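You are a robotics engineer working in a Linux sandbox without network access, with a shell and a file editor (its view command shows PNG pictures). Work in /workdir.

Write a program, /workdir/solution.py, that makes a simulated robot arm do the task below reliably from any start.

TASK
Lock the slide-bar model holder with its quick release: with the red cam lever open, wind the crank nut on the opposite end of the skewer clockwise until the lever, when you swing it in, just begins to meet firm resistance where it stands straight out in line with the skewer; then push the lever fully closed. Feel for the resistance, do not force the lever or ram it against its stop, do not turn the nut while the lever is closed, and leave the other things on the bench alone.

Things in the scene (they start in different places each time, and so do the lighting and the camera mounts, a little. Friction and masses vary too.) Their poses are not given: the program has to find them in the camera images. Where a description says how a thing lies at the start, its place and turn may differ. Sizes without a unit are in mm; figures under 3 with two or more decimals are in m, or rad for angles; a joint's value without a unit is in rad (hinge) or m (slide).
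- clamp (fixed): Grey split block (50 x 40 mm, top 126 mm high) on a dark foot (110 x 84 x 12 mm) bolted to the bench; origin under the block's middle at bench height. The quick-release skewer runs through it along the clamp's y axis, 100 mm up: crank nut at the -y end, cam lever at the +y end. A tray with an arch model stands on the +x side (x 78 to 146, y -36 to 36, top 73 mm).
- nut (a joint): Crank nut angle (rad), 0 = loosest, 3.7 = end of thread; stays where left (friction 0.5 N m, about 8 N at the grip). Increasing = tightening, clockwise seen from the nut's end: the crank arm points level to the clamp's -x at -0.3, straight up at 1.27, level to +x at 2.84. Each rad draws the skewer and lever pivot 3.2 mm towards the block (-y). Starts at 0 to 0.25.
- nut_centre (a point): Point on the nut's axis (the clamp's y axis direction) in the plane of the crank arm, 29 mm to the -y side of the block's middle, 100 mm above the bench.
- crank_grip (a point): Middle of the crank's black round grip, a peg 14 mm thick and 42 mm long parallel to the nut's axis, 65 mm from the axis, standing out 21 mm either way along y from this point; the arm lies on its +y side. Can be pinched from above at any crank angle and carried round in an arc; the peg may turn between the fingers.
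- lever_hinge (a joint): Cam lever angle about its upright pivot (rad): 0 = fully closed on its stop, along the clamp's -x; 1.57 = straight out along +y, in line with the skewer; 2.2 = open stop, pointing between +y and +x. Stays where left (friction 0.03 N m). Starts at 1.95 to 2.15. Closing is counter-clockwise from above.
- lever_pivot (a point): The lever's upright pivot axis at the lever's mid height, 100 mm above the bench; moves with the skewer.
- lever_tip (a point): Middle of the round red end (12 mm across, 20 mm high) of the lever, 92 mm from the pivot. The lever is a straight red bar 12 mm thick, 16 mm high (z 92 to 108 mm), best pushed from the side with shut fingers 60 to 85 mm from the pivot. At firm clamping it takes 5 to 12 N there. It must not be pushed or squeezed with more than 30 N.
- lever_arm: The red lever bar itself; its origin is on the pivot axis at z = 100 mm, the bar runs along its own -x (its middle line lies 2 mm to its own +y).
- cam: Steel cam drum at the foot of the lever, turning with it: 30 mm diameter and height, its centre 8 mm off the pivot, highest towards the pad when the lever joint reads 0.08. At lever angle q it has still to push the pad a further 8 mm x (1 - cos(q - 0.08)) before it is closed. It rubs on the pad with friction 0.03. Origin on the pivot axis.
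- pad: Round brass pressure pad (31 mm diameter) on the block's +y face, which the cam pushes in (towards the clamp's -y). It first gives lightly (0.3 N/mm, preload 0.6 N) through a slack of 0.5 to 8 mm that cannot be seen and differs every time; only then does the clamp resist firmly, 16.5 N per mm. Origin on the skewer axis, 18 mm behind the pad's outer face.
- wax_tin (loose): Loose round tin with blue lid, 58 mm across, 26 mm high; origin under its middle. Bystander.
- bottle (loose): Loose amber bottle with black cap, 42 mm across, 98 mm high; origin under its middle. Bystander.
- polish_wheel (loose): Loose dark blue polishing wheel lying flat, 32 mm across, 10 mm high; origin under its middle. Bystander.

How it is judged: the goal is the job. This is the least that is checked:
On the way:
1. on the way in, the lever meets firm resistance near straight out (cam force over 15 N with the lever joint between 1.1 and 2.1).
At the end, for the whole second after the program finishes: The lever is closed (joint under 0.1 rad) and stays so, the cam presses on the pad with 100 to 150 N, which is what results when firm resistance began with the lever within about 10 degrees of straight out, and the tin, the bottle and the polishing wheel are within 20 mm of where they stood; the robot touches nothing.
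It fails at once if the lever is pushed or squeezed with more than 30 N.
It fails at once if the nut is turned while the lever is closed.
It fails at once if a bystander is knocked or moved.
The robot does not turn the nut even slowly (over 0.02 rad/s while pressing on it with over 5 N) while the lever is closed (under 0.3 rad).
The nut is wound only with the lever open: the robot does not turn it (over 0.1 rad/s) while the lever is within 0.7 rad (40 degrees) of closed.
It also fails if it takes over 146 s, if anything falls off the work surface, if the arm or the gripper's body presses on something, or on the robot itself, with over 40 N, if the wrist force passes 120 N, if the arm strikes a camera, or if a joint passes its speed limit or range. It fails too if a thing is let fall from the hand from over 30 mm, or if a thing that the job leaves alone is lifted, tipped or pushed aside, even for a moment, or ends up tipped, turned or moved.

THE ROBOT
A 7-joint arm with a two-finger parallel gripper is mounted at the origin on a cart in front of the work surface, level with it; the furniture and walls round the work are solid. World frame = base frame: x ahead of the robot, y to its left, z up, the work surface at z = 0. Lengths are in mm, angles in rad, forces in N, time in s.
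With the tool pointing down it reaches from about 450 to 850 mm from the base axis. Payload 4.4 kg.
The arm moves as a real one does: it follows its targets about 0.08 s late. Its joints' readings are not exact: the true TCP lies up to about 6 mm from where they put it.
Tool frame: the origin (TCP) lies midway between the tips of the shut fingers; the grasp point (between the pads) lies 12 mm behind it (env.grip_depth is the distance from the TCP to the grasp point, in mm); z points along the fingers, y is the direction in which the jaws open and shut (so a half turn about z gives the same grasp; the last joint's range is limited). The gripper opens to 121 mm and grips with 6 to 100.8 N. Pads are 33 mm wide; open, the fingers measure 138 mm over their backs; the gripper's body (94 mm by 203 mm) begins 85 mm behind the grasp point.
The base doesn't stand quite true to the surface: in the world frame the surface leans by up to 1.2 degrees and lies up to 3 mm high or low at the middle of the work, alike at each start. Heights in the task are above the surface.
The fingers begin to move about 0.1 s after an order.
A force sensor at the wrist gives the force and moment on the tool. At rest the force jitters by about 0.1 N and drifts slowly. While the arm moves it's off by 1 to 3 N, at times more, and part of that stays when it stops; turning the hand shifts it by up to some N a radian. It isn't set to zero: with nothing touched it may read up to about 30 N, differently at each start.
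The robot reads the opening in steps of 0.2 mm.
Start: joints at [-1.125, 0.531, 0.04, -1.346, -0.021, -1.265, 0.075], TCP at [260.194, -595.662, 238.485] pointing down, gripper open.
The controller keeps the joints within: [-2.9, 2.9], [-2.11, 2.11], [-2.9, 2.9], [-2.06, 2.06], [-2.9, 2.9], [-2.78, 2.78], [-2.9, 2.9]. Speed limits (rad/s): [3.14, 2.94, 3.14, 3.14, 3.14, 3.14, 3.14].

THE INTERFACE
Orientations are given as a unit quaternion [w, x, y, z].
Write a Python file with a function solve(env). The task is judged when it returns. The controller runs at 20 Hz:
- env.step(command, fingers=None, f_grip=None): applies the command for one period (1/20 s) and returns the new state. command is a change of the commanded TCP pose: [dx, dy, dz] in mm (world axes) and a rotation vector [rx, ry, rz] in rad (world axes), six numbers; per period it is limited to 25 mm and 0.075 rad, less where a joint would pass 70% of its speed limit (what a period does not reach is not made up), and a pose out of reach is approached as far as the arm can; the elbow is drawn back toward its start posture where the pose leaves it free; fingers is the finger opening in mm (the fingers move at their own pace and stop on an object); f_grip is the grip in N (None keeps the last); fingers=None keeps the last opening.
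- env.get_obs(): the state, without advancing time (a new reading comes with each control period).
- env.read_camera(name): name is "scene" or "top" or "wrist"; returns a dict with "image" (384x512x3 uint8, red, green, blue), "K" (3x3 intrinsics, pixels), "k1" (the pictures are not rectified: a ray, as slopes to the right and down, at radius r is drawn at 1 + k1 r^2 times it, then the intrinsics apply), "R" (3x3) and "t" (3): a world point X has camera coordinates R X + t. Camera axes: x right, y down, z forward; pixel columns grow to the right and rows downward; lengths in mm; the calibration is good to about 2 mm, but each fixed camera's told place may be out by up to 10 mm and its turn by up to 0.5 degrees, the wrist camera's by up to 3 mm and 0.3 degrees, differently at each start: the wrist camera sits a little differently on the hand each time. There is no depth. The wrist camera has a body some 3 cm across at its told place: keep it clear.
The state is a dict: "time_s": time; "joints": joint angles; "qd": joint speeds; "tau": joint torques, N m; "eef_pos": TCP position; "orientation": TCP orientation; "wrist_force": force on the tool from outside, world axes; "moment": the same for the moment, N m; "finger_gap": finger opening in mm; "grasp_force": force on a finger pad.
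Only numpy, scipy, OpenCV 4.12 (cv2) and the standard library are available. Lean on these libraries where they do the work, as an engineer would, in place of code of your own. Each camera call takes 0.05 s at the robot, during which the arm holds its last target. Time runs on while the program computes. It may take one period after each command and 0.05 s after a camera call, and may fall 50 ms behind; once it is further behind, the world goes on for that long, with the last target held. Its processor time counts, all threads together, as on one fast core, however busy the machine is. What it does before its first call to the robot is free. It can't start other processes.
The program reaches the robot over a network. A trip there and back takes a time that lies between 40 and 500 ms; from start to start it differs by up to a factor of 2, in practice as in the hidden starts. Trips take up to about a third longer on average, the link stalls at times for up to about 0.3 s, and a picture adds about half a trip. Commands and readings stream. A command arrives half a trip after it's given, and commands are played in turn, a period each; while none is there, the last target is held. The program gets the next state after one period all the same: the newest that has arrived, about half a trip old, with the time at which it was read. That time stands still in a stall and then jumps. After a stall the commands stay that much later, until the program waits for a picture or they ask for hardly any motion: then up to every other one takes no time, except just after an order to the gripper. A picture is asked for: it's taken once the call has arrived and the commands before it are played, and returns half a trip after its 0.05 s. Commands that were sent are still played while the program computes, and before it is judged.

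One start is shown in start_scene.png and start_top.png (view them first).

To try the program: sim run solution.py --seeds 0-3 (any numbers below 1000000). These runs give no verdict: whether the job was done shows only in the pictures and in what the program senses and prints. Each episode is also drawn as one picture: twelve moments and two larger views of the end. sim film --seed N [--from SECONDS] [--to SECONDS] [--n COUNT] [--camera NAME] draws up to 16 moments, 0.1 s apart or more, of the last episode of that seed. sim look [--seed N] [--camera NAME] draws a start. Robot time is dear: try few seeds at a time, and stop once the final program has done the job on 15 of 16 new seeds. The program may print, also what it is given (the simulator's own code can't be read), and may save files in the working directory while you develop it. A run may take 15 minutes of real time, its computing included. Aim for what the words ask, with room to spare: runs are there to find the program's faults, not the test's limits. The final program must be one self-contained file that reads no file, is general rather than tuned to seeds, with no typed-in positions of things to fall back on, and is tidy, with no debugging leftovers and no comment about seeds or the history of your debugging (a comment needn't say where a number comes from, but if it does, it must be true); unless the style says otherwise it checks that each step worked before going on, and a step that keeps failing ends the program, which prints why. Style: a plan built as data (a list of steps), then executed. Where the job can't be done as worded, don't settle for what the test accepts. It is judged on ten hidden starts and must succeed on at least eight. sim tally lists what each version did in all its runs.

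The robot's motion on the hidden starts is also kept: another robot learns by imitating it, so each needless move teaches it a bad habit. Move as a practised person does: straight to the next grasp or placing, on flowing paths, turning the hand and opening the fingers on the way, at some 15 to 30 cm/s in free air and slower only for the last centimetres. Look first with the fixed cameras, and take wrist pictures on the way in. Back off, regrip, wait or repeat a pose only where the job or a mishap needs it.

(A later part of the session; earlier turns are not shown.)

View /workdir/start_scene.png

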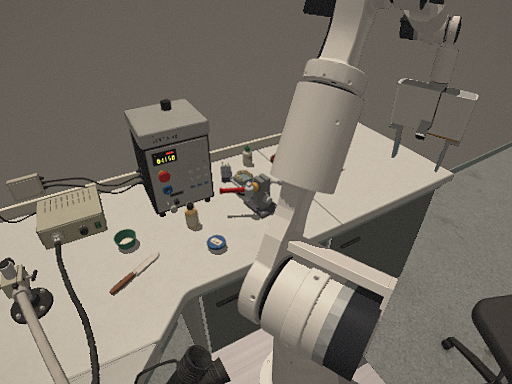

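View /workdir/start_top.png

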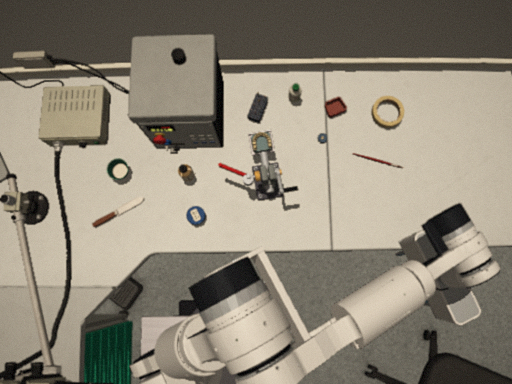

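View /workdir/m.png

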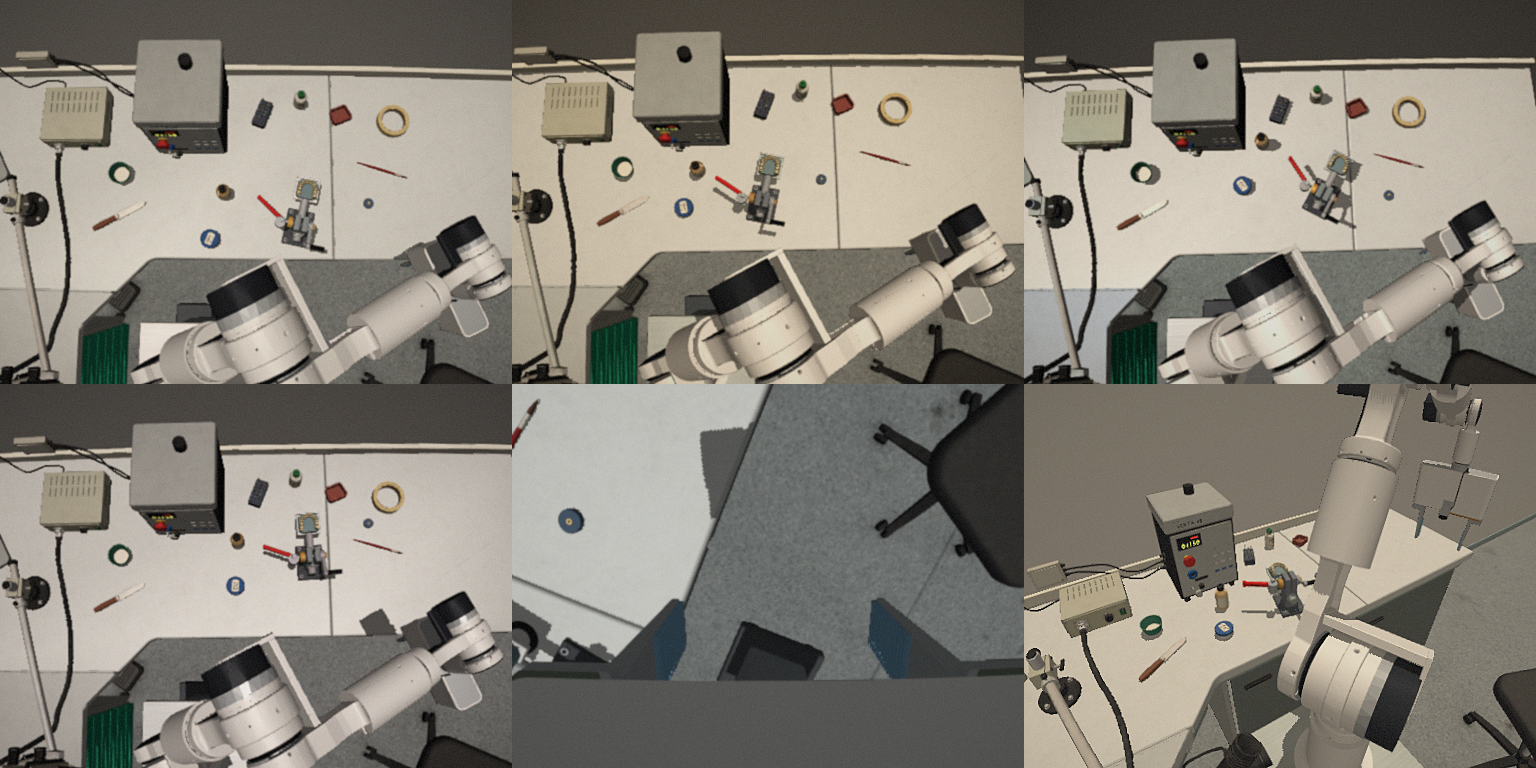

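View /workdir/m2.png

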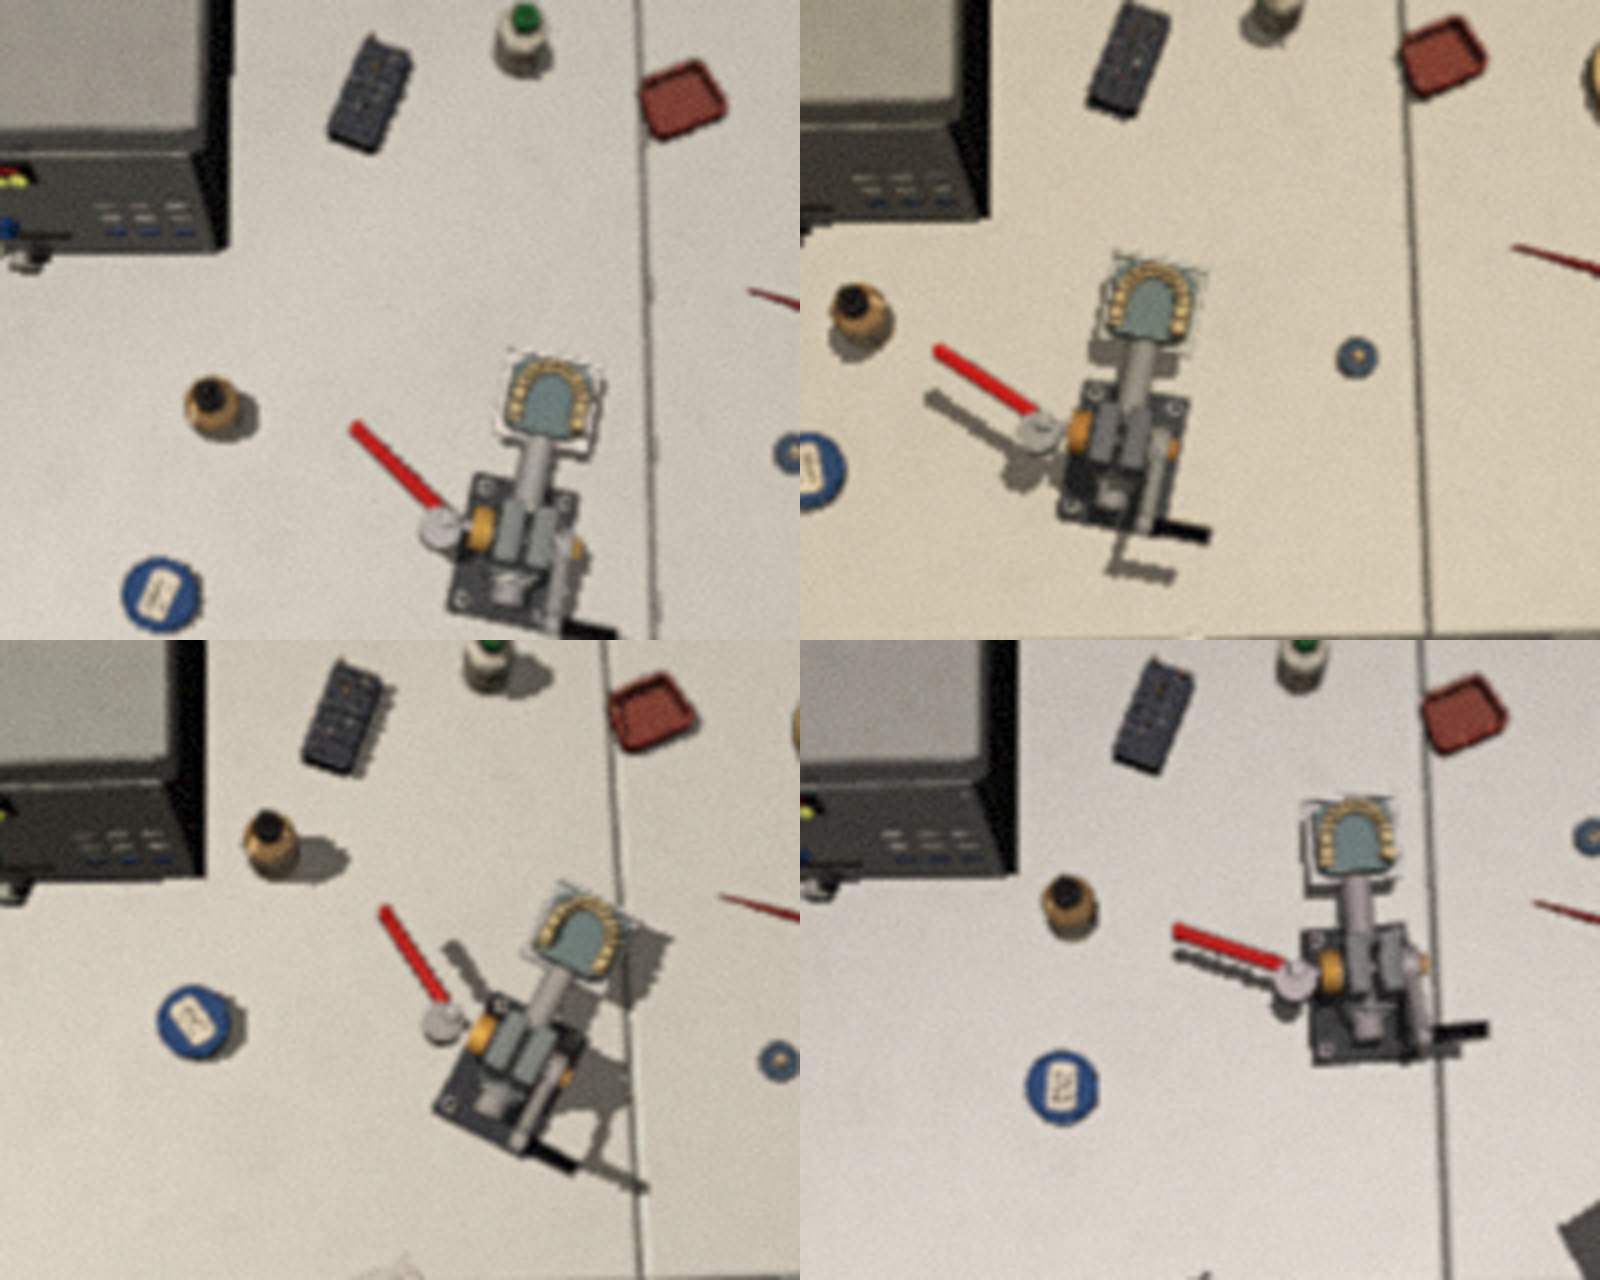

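```bash
cd /workdir; mkdir -p d; cat > e0.py <<'E'
import numpy as np, pickle, time
def solve(env):
    np.set_printoptions(precision=3,suppress=True)
    o=env.get_obs(); print(o, env.grip_depth)
    D={'obs':o}
    for n in ('top','scene','wrist'):
        c=env.read_camera(n); D[n]=c
        print(n,c.keys(),c['K'],c['k1'],c['R'],-c['R'].T@c['t'],env.get_obs()['time_s'])
    for i in range(10):
        o=env.step([0]*6); print(o['time_s'],o['wrist_force'],o['moment'])
    print([a for a in dir(env) if a[0]!='_'])
    pickle.dump(D,open('d/start_%d.pkl'%(time.time()*1000%1e8),'wb'))
E
sim run e0.py --seeds 0; ls d
```

```text
seed 0: ran (3.93 s)
  peaks (forces smoothed over 0.04 s; joint_speed as a share of its limit): {'wrist_N': 0.03, 'joint_speed': 0.0}
  printed:
    {'time_s': 0.0, 'joints': array([-1.125,  0.531,  0.04 , -1.346, -0.021, -1.265,  0.075]), 'qd': array([-0.001, -0.001, -0.001,  0.001,  0.   ,  0.001,  0.   ]), 'tau': array([ -0.378, -50.239,  -2.384,  18.033,  -1.062,  -0.094,   0.006]), 'eef_pos': array([ 260.279, -595.601,  238.461]), 'orientation': array([-0.   ,  0.837, -0.548,  0.   ]), 'wrist_force': array([ 2.603,  4.939, -8.269]), 'moment': array([ 0.152, -0.013,  0.036]), 'grasp_force': 0.0, 'finger_gap': 121.17599999999999} 11.5
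    top dict_keys(['image', 'K', 'k1', 'R', 't']) [[455.619   0.    261.299]
     [  0.    455.619 188.386]
     [  0.      0.      1.   ]] -0.09535046032085112 [[-0.    -1.     0.006]
     [-0.978 -0.001 -0.207]
     [ 0.207 -0.005 -0.978]] [ 270.268 -193.005 1392.521] 0.425
    scene dict_keys(['image', 'K', 'k1', 'R', 't']) [[321.097   0.    256.831]
     [  0.    321.097 185.936]
     [  0.      0.      1.   ]] -0.08960243815893569 [[-0.556 -0.831 -0.028]
     [-0.476  0.346 -0.809]
     [ 0.682 -0.436 -0.588]] [-224.061  233.146  729.282] 1.05
    wrist dict_keys(['image', 'K', 'k1', 'R', 't']) [[344.245   0.    251.595]
     [  0.    344.245 192.519]
     [  0.      0.      1.   ]] -0.0796713192970053 [[-0.916 -0.401 -0.001]
     [-0.388  0.885  0.257]
     [-0.102  0.235 -0.966]] [ 301.441 -671.165  449.298] 1.75
    1.8 [ 2.709  4.944 -8.301] [ 0.145 -0.016  0.046]
    1.8583 [ 2.463  4.735 -8.379] [ 0.166 -0.013  0.053]
    1.9083 [ 2.636  4.887 -8.374] [ 0.172 -0.025  0.036]
    1.95 [ 2.776  5.023 -8.192] [ 0.169 -0.016  0.049]
    1.9833 [ 2.692  4.797 -8.374] [ 0.155 -0.012  0.036]
    2.0333 [ 2.737  5.025 -8.293] [ 0.149 -0.035  0.048]
    2.075 [ 2.779  4.938 -8.445] [ 0.149 -0.01   0.041]
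    2.1083 [ 2.52   4.955 -8.328] [ 0.146 -0.017  0.043]
    2.1583 [ 2.533  5.082 -8.318] [ 0.162 -0.017  0.031]
    2.2417 [ 2.556  4.929 -8.228] [0.154 0.005 0.053]
    ['PlanningError', 'get_obs', 'grip_depth', 'read_camera', 'step']
seed 0 drawn, picture: /workdir/pics/film_1_0.png
1 run
start_25512854.pkl
```

```bash
cd /workdir; cat > lib.py <<'E'
import numpy as np, cv2, pickle
from scipy.spatial.transform import Rotation as Rot
np.set_printoptions(precision=3,suppress=True,linewidth=160)
def proj(c,X):
    P=np.atleast_2d(X)@c['R'].T+c['t']; s=P[:,:2]/P[:,2:]
    s=s*(1+c['k1']*(s**2).sum(1,keepdims=True)); return s*[c['K'][0,0],c['K'][1,1]]+c['K'][:2,2]
def back(c,uv,z):
    d=(np.atleast_2d(uv)-c['K'][:2,2])/[c['K'][0,0],c['K'][1,1]]; s=d.copy()
    for _ in range(8): s=d/(1+c['k1']*(s**2).sum(1,keepdims=True))
    r=np.c_[s,np.ones(len(s))]@c['R']; o=-c['R'].T@c['t']
    return o+r*((z-o[2])/r[:,2:])
def down(h): return Rot.from_euler('z',h)*Rot.from_euler('x',np.pi)
def orot(o): return Rot.from_quat(o['orientation'],scalar_first=True)
class Arm:
    def __init__(s,env):
        s.env=env; s.o=env.get_obs(); s.p=s.o['eef_pos'].copy(); s.R=orot(s.o); s.log=[]; s.pics=[]; s.tag=''
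    def to(s,p,R=None,**k):
        R=R or s.R
        s.o=s.env.step(np.r_[p-s.p,(R*s.R.inv()).as_rotvec()],**k); s.p=np.array(p,float); s.R=R
        s.log.append(dict(s.o,cmd=s.p.copy(),tag=s.tag))
    def move(s,p,R=None,v=200,**k):
        p=np.array(p,float); R=R or s.R; p0,R0=s.p,s.R; rv=(R*R0.inv()).as_rotvec()
        T=max(1.5*np.linalg.norm(p-p0)/v,1.5*np.linalg.norm(rv)/1.0,0.3); n=int(T*20)+1
        for i in range(1,n+1):
            u=i/n; u=u*u*(3-2*u); s.to(p0+u*(p-p0),Rot.from_rotvec(u*rv)*R0,**k)
    def wait(s,n,**k):
        for _ in range(n): s.to(s.p,**k)
    def pic(s,n='wrist'):
        c=s.env.read_camera(n); s.o=s.env.get_obs(); c=dict(c,obs=s.o,name=n,cmd=s.p.copy(),tag=s.tag); s.pics.append(c); return c
    def save(s,f): pickle.dump((s.log,s.pics),open(f,'wb'))
E
python3 -c "
from lib import *
import glob
D=pickle.load(open(glob.glob('d/start*')[0],'rb'));c=D['top']
print(back(c,[[301.7,223.3]],126),back(c,[[308,189]],73),back(c,[[259,197],[280,222]],108))
print(back(c,[[226,152],[145,152]],0)); print(back(c,[[222,191],[210,239],[368,203]],10))
for z in (250,300,350): print(back(c,[[220,122],[134,122],[221,41]],z))
"
cat > e1.py <<'E'
import sys; sys.path.insert(0,'/workdir')
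from lib import *
def solve(env):
    a=Arm(env); c=a.pic('top'); a.pic('scene')
    o=back(c,[[301.7,223.3]],126)[0]; t=back(c,[[308,189]],73)[0]; yaw=np.arctan2(*(t-o)[[1,0]]); o[2]=0
    C=Rot.from_euler('z',yaw); W=lambda *p:o+C.apply(p); R=down(yaw-np.pi/2)
    for p,h in [((-55,-55,260),0),((0,60,260),0),((0,80,190),0),((-40,10,180),0),((60,60,180),0)]:
        a.move(W(*p),R,fingers=50 if len(a.pics)<4 else 0); a.wait(4); a.pic(); print(a.o['eef_pos']-a.p,a.o['joints'],a.o['wrist_force'])
    for p,h in [((40,20,190),np.pi/2),((-30,0,190),-np.pi/2+.6)]:
        a.move(W(*p),down(yaw-np.pi/2+h)); a.wait(4); a.pic(); print(a.o['eef_pos']-a.p,a.o['joints'],a.o['wrist_force'])
    a.save('d/e1.pkl')
E
```

```text
[[ 437.781 -313.214  126.   ]] [[ 547.075 -338.798   73.   ]] [[ 516.156 -193.581  108.   ]
 [ 443.913 -253.265  108.   ]]
[[682.379 -88.587   0.   ]
 [682.731 170.762   0.   ]]
[[ 553.736  -78.973   10.   ]
 [ 404.962  -44.967   10.   ]
 [ 516.079 -531.616   10.   ]]
[[691.199 -89.983 250.   ]
 [692.082 139.994 250.   ]
 [930.423 -87.413 250.   ]]
[[672.778 -94.491 300.   ]
 [673.623 125.421 300.   ]
 [901.533 -92.034 300.   ]]
[[654.357 -99.    350.   ]
 [655.163 110.848 350.   ]
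 [872.643 -96.655 350.   ]]
```

```bash
cd /workdir; sim run e1.py --seeds 0; python3 -c "
from lib import *
L,P=pickle.load(open('d/e1.pkl','rb'))
W=[cv2.resize(p['image'][:,:,::-1],None,fx=2,fy=2,interpolation=cv2.INTER_CUBIC) for p in P[2:]]
cv2.imwrite('m.png',np.vstack([np.hstack(W[0:2]),np.hstack(W[2:4])]))
cv2.imwrite('m2.png',np.vstack([np.hstack(W[4:6]),np.hstack([W[6],W[6]*0])]))
"
```

View /workdir/m.png

View /workdir/m2.png

```text
seed 0: ran (19.84 s)
  peaks (forces smoothed over 0.04 s; joint_speed as a share of its limit): {'wrist_N': 2.14, 'joint_speed': 0.31}
  printed:
    [-0.196 -0.125  0.4  ] [-0.631  0.289 -0.073 -1.671  0.022 -1.182  1.092] [ 2.722  4.782 -8.487]
    [-0.324 -0.513  0.043] [-0.428  0.288 -0.017 -1.67   0.005 -1.184  1.356] [ 2.964  4.621 -8.15 ]
    [-0.402 -0.236  0.024] [-0.38   0.344 -0.03  -1.787  0.012 -1.012  1.387] [ 2.811  5.176 -8.308]
    [-0.168 -0.21   0.35 ] [-0.501  0.336 -0.073 -1.831  0.029 -0.975  1.215] [ 2.807  4.936 -8.423]
    [0.24  0.519 0.067] [-0.404  0.457 -0.019 -1.635  0.01  -1.05   1.373] [ 2.819  4.654 -8.221]
    [-0.257 -0.105  0.052] [-0.621  0.403  0.176 -1.686 -0.079 -1.06  -0.19 ] [ 2.139  4.768 -8.477]
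    [ 0.017 -0.056  0.158] [-0.343  0.405 -0.309 -1.735  0.141 -1.023  2.07 ] [ 3.173  4.33  -8.312]
seed 0 drawn, picture: /workdir/pics/film_2_0.png
1 run
```

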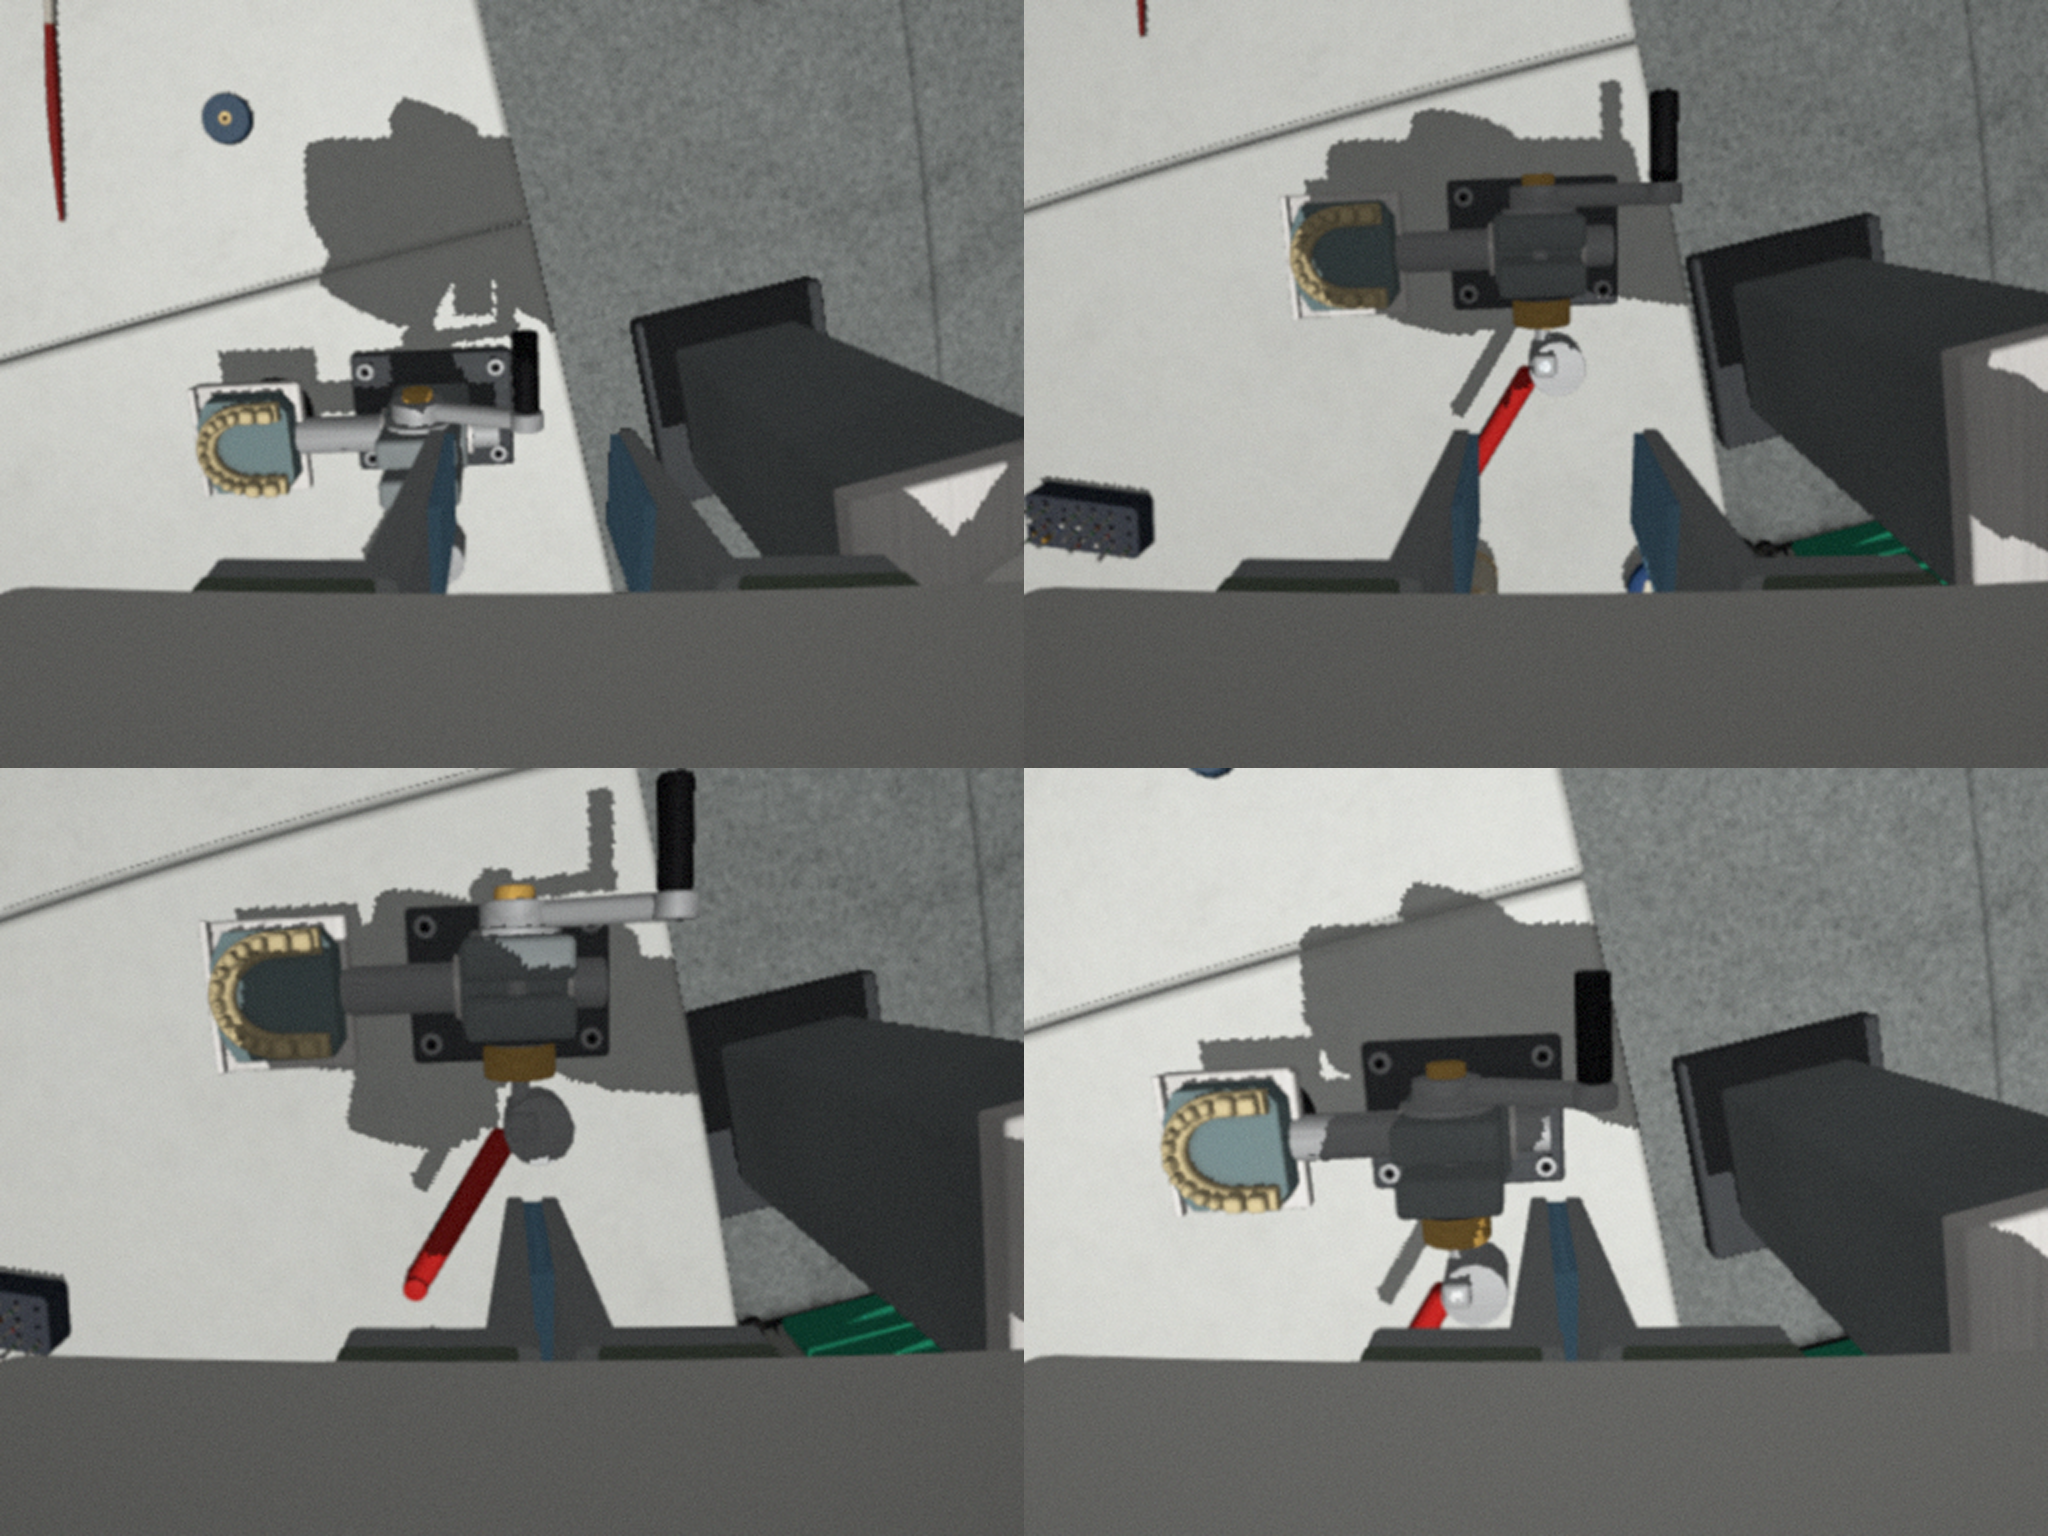

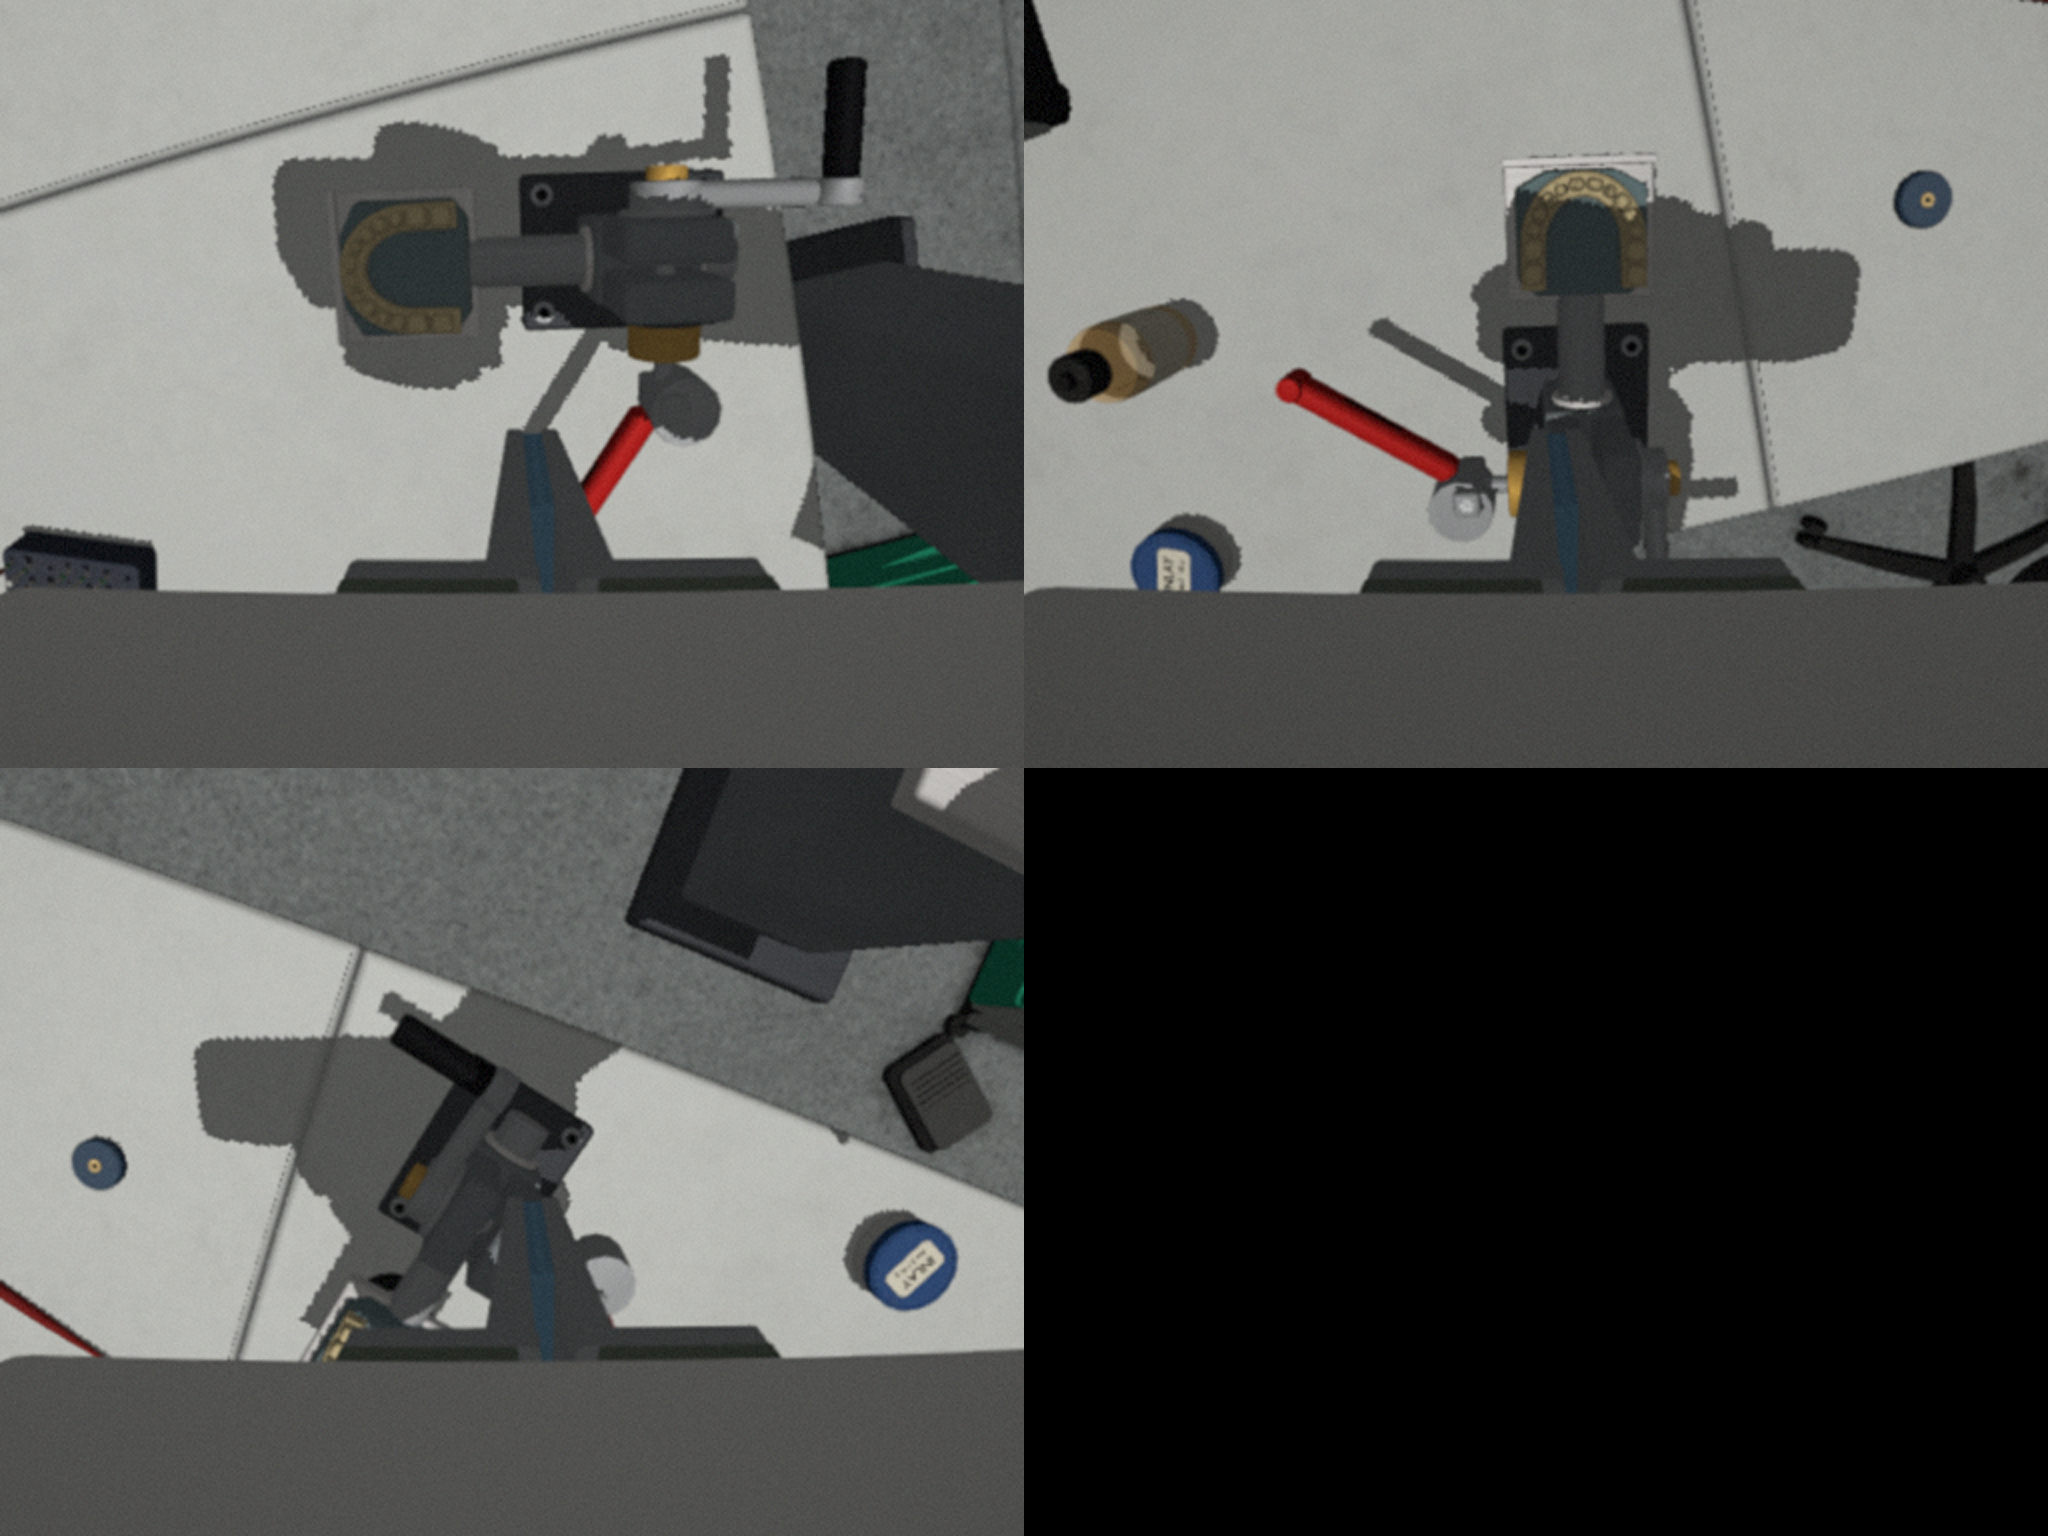

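```bash
cd /workdir; cat > tri.py <<'E'
from lib import *
from scipy.optimize import least_squares
L,P=pickle.load(open('d/e1.pkl','rb')); W=P[2:]
off=[(0,0),(1024,0),(0,768),(1024,768),(0,0),(1024,0),(0,768)]
def tri(obs):
    f=lambda X:np.concatenate([proj(W[i],X)[0]-((np.array(uv)-off[i]+.5)/2-.5) for i,uv in obs.items()])
    r=least_squares(f,[440,-300,50]); return r.x,np.abs(r.fun).max()
pts=dict(
b_pm={0:(365,372),1:(1463,197),2:(424,927),3:(1379,1063),4:(541,194),5:(1631,346),6:(399,1208)},
b_pp={1:(1469,294),2:(431,1044),3:(1389,1173),4:(544,312),5:(1522,349)},
b_mm={0:(495,367),3:(1542,1056)},
b_mp={0:(499,453),1:(1603,289),2:(592,1038),3:(1546,1167),6:(572,1138)},
piv={1:(1545,366),3:(1458,1296),5:(1467,506)},
tip={2:(415,1289),5:(1289,389)},
pegend={0:(524,334),1:(1664,91),2:(676,772),3:(1593,972),4:(847,59),6:(399,1026)},
)
T={k:tri(v) for k,v in pts.items()}
B=np.array([T[k][0] for k in ('b_pm','b_pp','b_mm','b_mp')]);o=B.mean(0);print(o);o[2]=0
d=B[0]+B[1]-B[2]-B[3];yaw=np.arctan2(d[1],d[0]);print(yaw);C=Rot.from_euler('z',yaw)
for k,(X,e) in T.items(): print(k,C.inv().apply(X-o),round(e,2))
for c in W[:2]:
    R=orot(c['obs']); print(R.inv().apply(-c['R'].T@c['t']-c['obs']['eef_pos']), proj(c,c['obs']['eef_pos']))
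for l in L[::3]: print('%.2f'%l['time_s'],l['eef_pos']-l['cmd'],l['wrist_force']-L[0]['wrist_force'],l['moment']-L[0]['moment'],l['finger_gap'])
E
python3 tri.py
```

```bash
cd /workdir; mkdir -p looks; time (for s in $(seq 0 47); do f=$(sim look --seed $s --camera top | awk '{print $2}'); mv $f looks/top_$s.png; done); python3 -c "
import cv2,numpy as np
c=[cv2.imread(f'looks/top_{i}.png')[100:270,170:370] for i in range(48)]
cv2.imwrite('m.png',cv2.resize(np.vstack([np.hstack(c[i:i+8]) for i in range(0,48,8)]),None,fx=1.25,fy=1.25))"
```

View /workdir/m.png

```text
[ 440.35  -313.693   18.698]
-0.20961558683775264
b_pm [ 44.758 -30.727  22.207] 1.4
b_pp [43.834 30.727 23.352] 1.55
b_mm [-44.066 -30.775  12.325] 0.18
b_mp [-44.526  30.775  16.906] 0.92
piv [ -3.687  54.642 127.142] 1.75
tip [ 47.352 130.886 115.337] 1.69
pegend [-60.493 -76.051 130.033] 1.02
[  85.169   -7.917 -210.817] [[263.636 235.352]]
[  84.766   -8.002 -210.616] [[263.613 234.805]]
1.13 [-0.183 -0.436 -0.026] [0. 0. 0.] [0. 0. 0.] 121.17599999999999
1.28 [-2.952 -6.465 -0.554] [ 0.051 -0.155 -0.028] [-0.012  0.002  0.023] 121.17599999999999
1.39 [ -8.628 -18.722  -1.663] [-0.331 -0.159 -0.016] [-0.014 -0.001  0.   ] 121.17599999999999
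1.52 [-16.649 -36.097  -3.194] [-0.118 -0.083 -0.156] [ 0.016 -0.02   0.009] 121.17599999999999
1.73 [-24.695 -53.436  -4.55 ] [-0.29  -0.341 -0.411] [-0.066  0.044  0.02 ] 101.91499999999999
1.88 [-30.432 -65.231  -5.773] [-0.053 -0.625 -0.344] [-0.043  0.021  0.01 ] 76.109
2.01 [-35.855 -77.405  -6.653] [ 0.076 -0.711  0.076] [-0.02   0.034  0.01 ] 55.726
2.13 [-40.321 -87.231  -7.449] [-0.515 -0.262  0.286] [-0.033  0.035  0.001] 50.49
2.32 [-39.09  -84.675  -7.1  ] [-0.432  0.562  0.908] [0.007 0.011 0.009] 49.929
2.43 [-41.093 -89.086  -7.419] [ 0.14  -0.062 -0.793] [-0.002  0.007  0.019] 49.929
2.58 [-38.747 -84.054  -6.905] [-0.185 -0.126  0.039] [0.026 0.007 0.006] 49.929
2.73 [-34.547 -75.036  -6.066] [ 0.576  0.509 -1.117] [ 0.037 -0.002  0.001] 49.929
2.92 [-26.08  -56.769  -4.393] [ 0.906  0.098 -0.305] [ 0.062 -0.019  0.019] 49.929
3.09 [-19.421 -43.315  -3.01 ] [-0.21  -0.446  0.183] [-0.107  0.03   0.007] 49.929
3.18 [-15.012 -32.464  -2.538] [-0.106 -0.458 -0.604] [ 0.033 -0.005  0.021] 49.929
4.02 [-0.838 -0.905  0.369] [-0.14  -0.057 -0.11 ] [ 0.06  -0.002 -0.007] 49.929
4.12 [ -8.648 -10.61    0.232] [ 0.181 -0.326 -0.091] [ 0.055 -0.009  0.005] 49.929
4.30 [-22.869 -28.311   0.095] [ 0.183 -0.111  0.021] [ 0.043 -0.011  0.023] 49.929
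4.45 [-40.042 -49.716  -0.028] [ 0.223  0.034 -0.229] [ 0.062 -0.034  0.01 ] 49.929
4.54 [-56.509 -70.176  -0.296] [-0.583 -0.959 -0.125] [-0.062  0.061  0.017] 49.929
4.76 [-55.329 -68.811  -0.427] [-0.396 -1.078  0.066] [-0.016  0.023  0.013] 49.929
4.86 [-51.838 -64.6    -0.196] [ 0.285 -0.938 -0.199] [ 0.015 -0.014  0.023] 49.929
5.01 [-34.368 -42.807  -0.184] [ 0.894 -0.656  0.048] [ 0.053 -0.026  0.022] 49.929
5.84 [-0.42  -0.971  1.677] [ 0.432 -0.291 -0.031] [ 0.041 -0.024  0.016] 49.929
6.02 [-1.593 -6.256 21.088] [ 0.15   0.015 -0.039] [ 0.063 -0.029  0.012] 49.929
6.18 [ -3.356 -13.842  49.01 ] [ 0.125 -0.14  -0.049] [ 0.041 -0.018  0.018] 49.929
6.30 [ -4.543 -19.115  68.359] [ 0.002 -0.343  0.072] [ 0.029 -0.028  0.024] 49.929
6.47 [ -2.997 -16.692  57.886] [-0.466 -0.899  1.348] [ 0.017 -0.013  0.024] 36.091
7.28 [0.572 0.744 0.235] [ 0.227  0.039 -0.164] [ 0.062 -0.026  0.015] 0.374
7.42 [12.131 13.07   2.348] [ 0.001  0.013 -0.181] [ 0.057 -0.013  0.001] 0.374
7.56 [30.35  32.638  5.67 ] [ 0.304 -0.135  0.   ] [ 0.054 -0.016  0.002] 0.374
7.72 [47.265 50.25   8.756] [1.365 1.182 0.124] [ 0.149 -0.128  0.019] 0.374
7.83 [52.178 55.402  9.829] [0.946 0.926 0.208] [ 0.132 -0.081  0.009] 0.374
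8.02 [35.364 37.856  6.455] [ 0.168 -0.323 -0.146] [ 0.086 -0.043  0.007] 0.374
8.73 [-4.271 -1.108  0.285] [ 0.437 -0.038  0.089] [ 0.05  -0.032  0.025] 0.374
8.96 [-22.774  -5.409   0.068] [ 0.376 -0.108  0.046] [ 0.065 -0.029  0.007] 0.374
9.10 [-49.701 -11.802   0.014] [0.083 0.023 0.115] [ 0.042 -0.028  0.008] 0.374
9.24 [-75.447 -18.065  -0.096] [-1.394 -0.48  -0.237] [0.012 0.111 0.007] 0.374
9.37 [-84.565 -20.595   0.353] [-0.78  -0.455  0.021] [0.023 0.071 0.018] 0.374
9.53 [-71.37  -16.636  -0.459] [-1.467  0.009 -0.571] [0.019 0.136 0.015] 0.374
9.63 [-52.23  -12.525   0.047] [ 0.909 -0.796  0.499] [ 0.033 -0.003  0.01 ] 0.374
10.47 [0.268 0.504 0.059] [0.31  0.074 0.137] [ 0.045 -0.023  0.012] 0.374
10.62 [ 0.916  1.26  -0.175] [0.126 0.023 0.089] [ 0.077 -0.023  0.024] 0.374
10.77 [ 2.045  2.549 -0.608] [0.022 0.008 0.218] [ 0.045 -0.009  0.025] 0.374
10.89 [ 3.478  4.066 -1.102] [ 0.151 -0.305  0.286] [ 0.022 -0.019  0.004] 0.374
11.07 [ 5.135  5.549 -1.487] [ 0.393 -0.005 -0.253] [ 0.044 -0.037 -0.007] 0.374
11.22 [ 6.581  7.505 -2.014] [0.364 0.208 0.096] [ 0.057 -0.019  0.002] 0.374
11.35 [ 8.     9.242 -2.608] [-0.129 -0.003  0.056] [ 0.045 -0.03   0.006] 0.374
11.47 [ 9.341 10.786 -3.039] [ 0.026 -0.12  -0.831] [ 0.026 -0.013  0.009] 0.374
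11.64 [ 9.657 10.921 -3.075] [ 0.059 -0.395  1.003] [0.03  0.006 0.018] 0.374
11.80 [ 9.704 10.998 -3.092] [0.039 0.163 0.25 ] [ 0.025 -0.019  0.009] 0.374
11.97 [ 9.289 10.506 -2.937] [ 0.087 -0.027 -0.413] [-0.005 -0.015  0.01 ] 0.374
12.12 [ 8.705  9.801 -2.71 ] [ 0.39  -0.262 -0.079] [ 0.004 -0.028 -0.01 ] 0.374
12.28 [ 7.997  8.94  -2.465] [-0.308  0.688 -0.131] [ 0.008 -0.024 -0.009] 0.374
12.39 [ 7.548  8.408 -2.305] [-0.615  0.53  -0.516] [-0.027 -0.022 -0.006] 0.374
12.56 [ 5.945  6.461 -1.741] [-0.304  0.844  0.011] [-0.02  -0.02  -0.001] 0.374
12.71 [ 4.321  4.491 -1.159] [-0.425 -0.377  0.288] [-0.021 -0.036 -0.01 ] 0.374
12.87 [ 2.458  2.246 -0.518] [-0.648 -0.117  0.013] [-0.029 -0.042 -0.017] 0.374
13.69 [-0.204 -0.109  0.073] [-0.401  0.082  0.241] [-0.046 -0.043 -0.038] 0.374
13.76 [ 0.345 -0.104  0.082] [-0.567 -0.112 -0.031] [-0.04  -0.042 -0.025] 0.374
13.93 [ 1.493 -0.086  0.065] [-0.429 -0.216  0.229] [-0.047 -0.056 -0.051] 0.374
14.12 [3.223 0.072 0.037] [-0.843 -0.294  0.035] [-0.066 -0.026 -0.021] 0.374
14.28 [5.365 0.43  0.026] [-0.437 -0.063 -0.007] [-0.039 -0.074 -0.029] 0.374
14.43 [ 6.599  0.376 -0.024] [-0.371 -0.233 -0.493] [-0.046 -0.054 -0.037] 0.374
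14.61 [ 7.754  0.574 -0.01 ] [-0.229 -0.25   0.204] [-0.04  -0.054 -0.037] 0.374
14.76 [9.22  0.695 0.019] [-0.263 -0.022  0.166] [-0.049 -0.046 -0.015] 0.374
14.91 [10.353  0.721  0.02 ] [-0.757 -0.4   -0.431] [-0.046 -0.053 -0.038] 0.374
15.03 [12.028  0.803  0.041] [-0.519 -0.309 -0.235] [-0.052 -0.035 -0.01 ] 0.374
15.20 [12.649  0.662  0.252] [-0.117 -0.266 -0.009] [-0.023 -0.028 -0.014] 0.374
15.35 [13.771  0.426  0.596] [ 0.193 -0.449 -0.311] [-0.051 -0.052  0.003] 0.374
15.45 [15.639  0.434  0.679] [0.369 0.573 0.521] [-0.003 -0.025 -0.028] 0.374
15.65 [14.651  0.41   0.664] [ 0.636 -0.814 -0.204] [ 0.004 -0.029  0.007] 0.374
15.78 [15.481  0.462  0.673] [ 0.265  0.337 -0.121] [ 0.001 -0.009  0.013] 0.374
15.89 [16.366  0.487  0.694] [ 0.593  0.01  -0.252] [ 0.016 -0.002  0.005] 0.374
16.09 [14.751  0.421  0.67 ] [0.621 0.203 0.289] [ 0.04  -0.     0.016] 0.374
16.20 [15.53   0.469  0.665] [ 0.171 -0.483 -0.438] [ 0.036 -0.014 -0.002] 0.374
16.38 [14.225  0.409  0.658] [-0.046 -0.78  -0.12 ] [ 0.047 -0.022  0.033] 0.374
16.54 [13.013  0.332  0.674] [ 0.025  0.013 -0.007] [ 0.064 -0.02   0.014] 0.374
16.69 [12.097  0.31   0.672] [-0.377  0.301  0.05 ] [ 0.045 -0.042 -0.003] 0.374
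16.81 [11.777  0.283  0.664] [0.47  0.012 0.428] [ 0.07  -0.015  0.003] 0.374
17.00 [9.513 0.17  0.67 ] [ 0.374 -0.545  0.162] [ 0.073 -0.053  0.017] 0.374
17.16 [7.876 0.099 0.58 ] [0.175 0.053 0.489] [ 0.078 -0.033 -0.014] 0.374
17.25 [7.247 0.048 0.413] [ 0.083 -0.505  0.309] [ 0.065 -0.06   0.001] 0.374
17.45 [ 4.498 -0.03  -0.059] [ 0.096 -0.627 -0.317] [ 0.074 -0.046 -0.002] 0.374
17.58 [ 2.909 -0.045 -0.067] [ 0.316 -0.392 -0.188] [ 0.07  -0.061 -0.001] 0.374
```

```text

real	1m17.776s
user	0m1.189s
sys	0m0.303s
```

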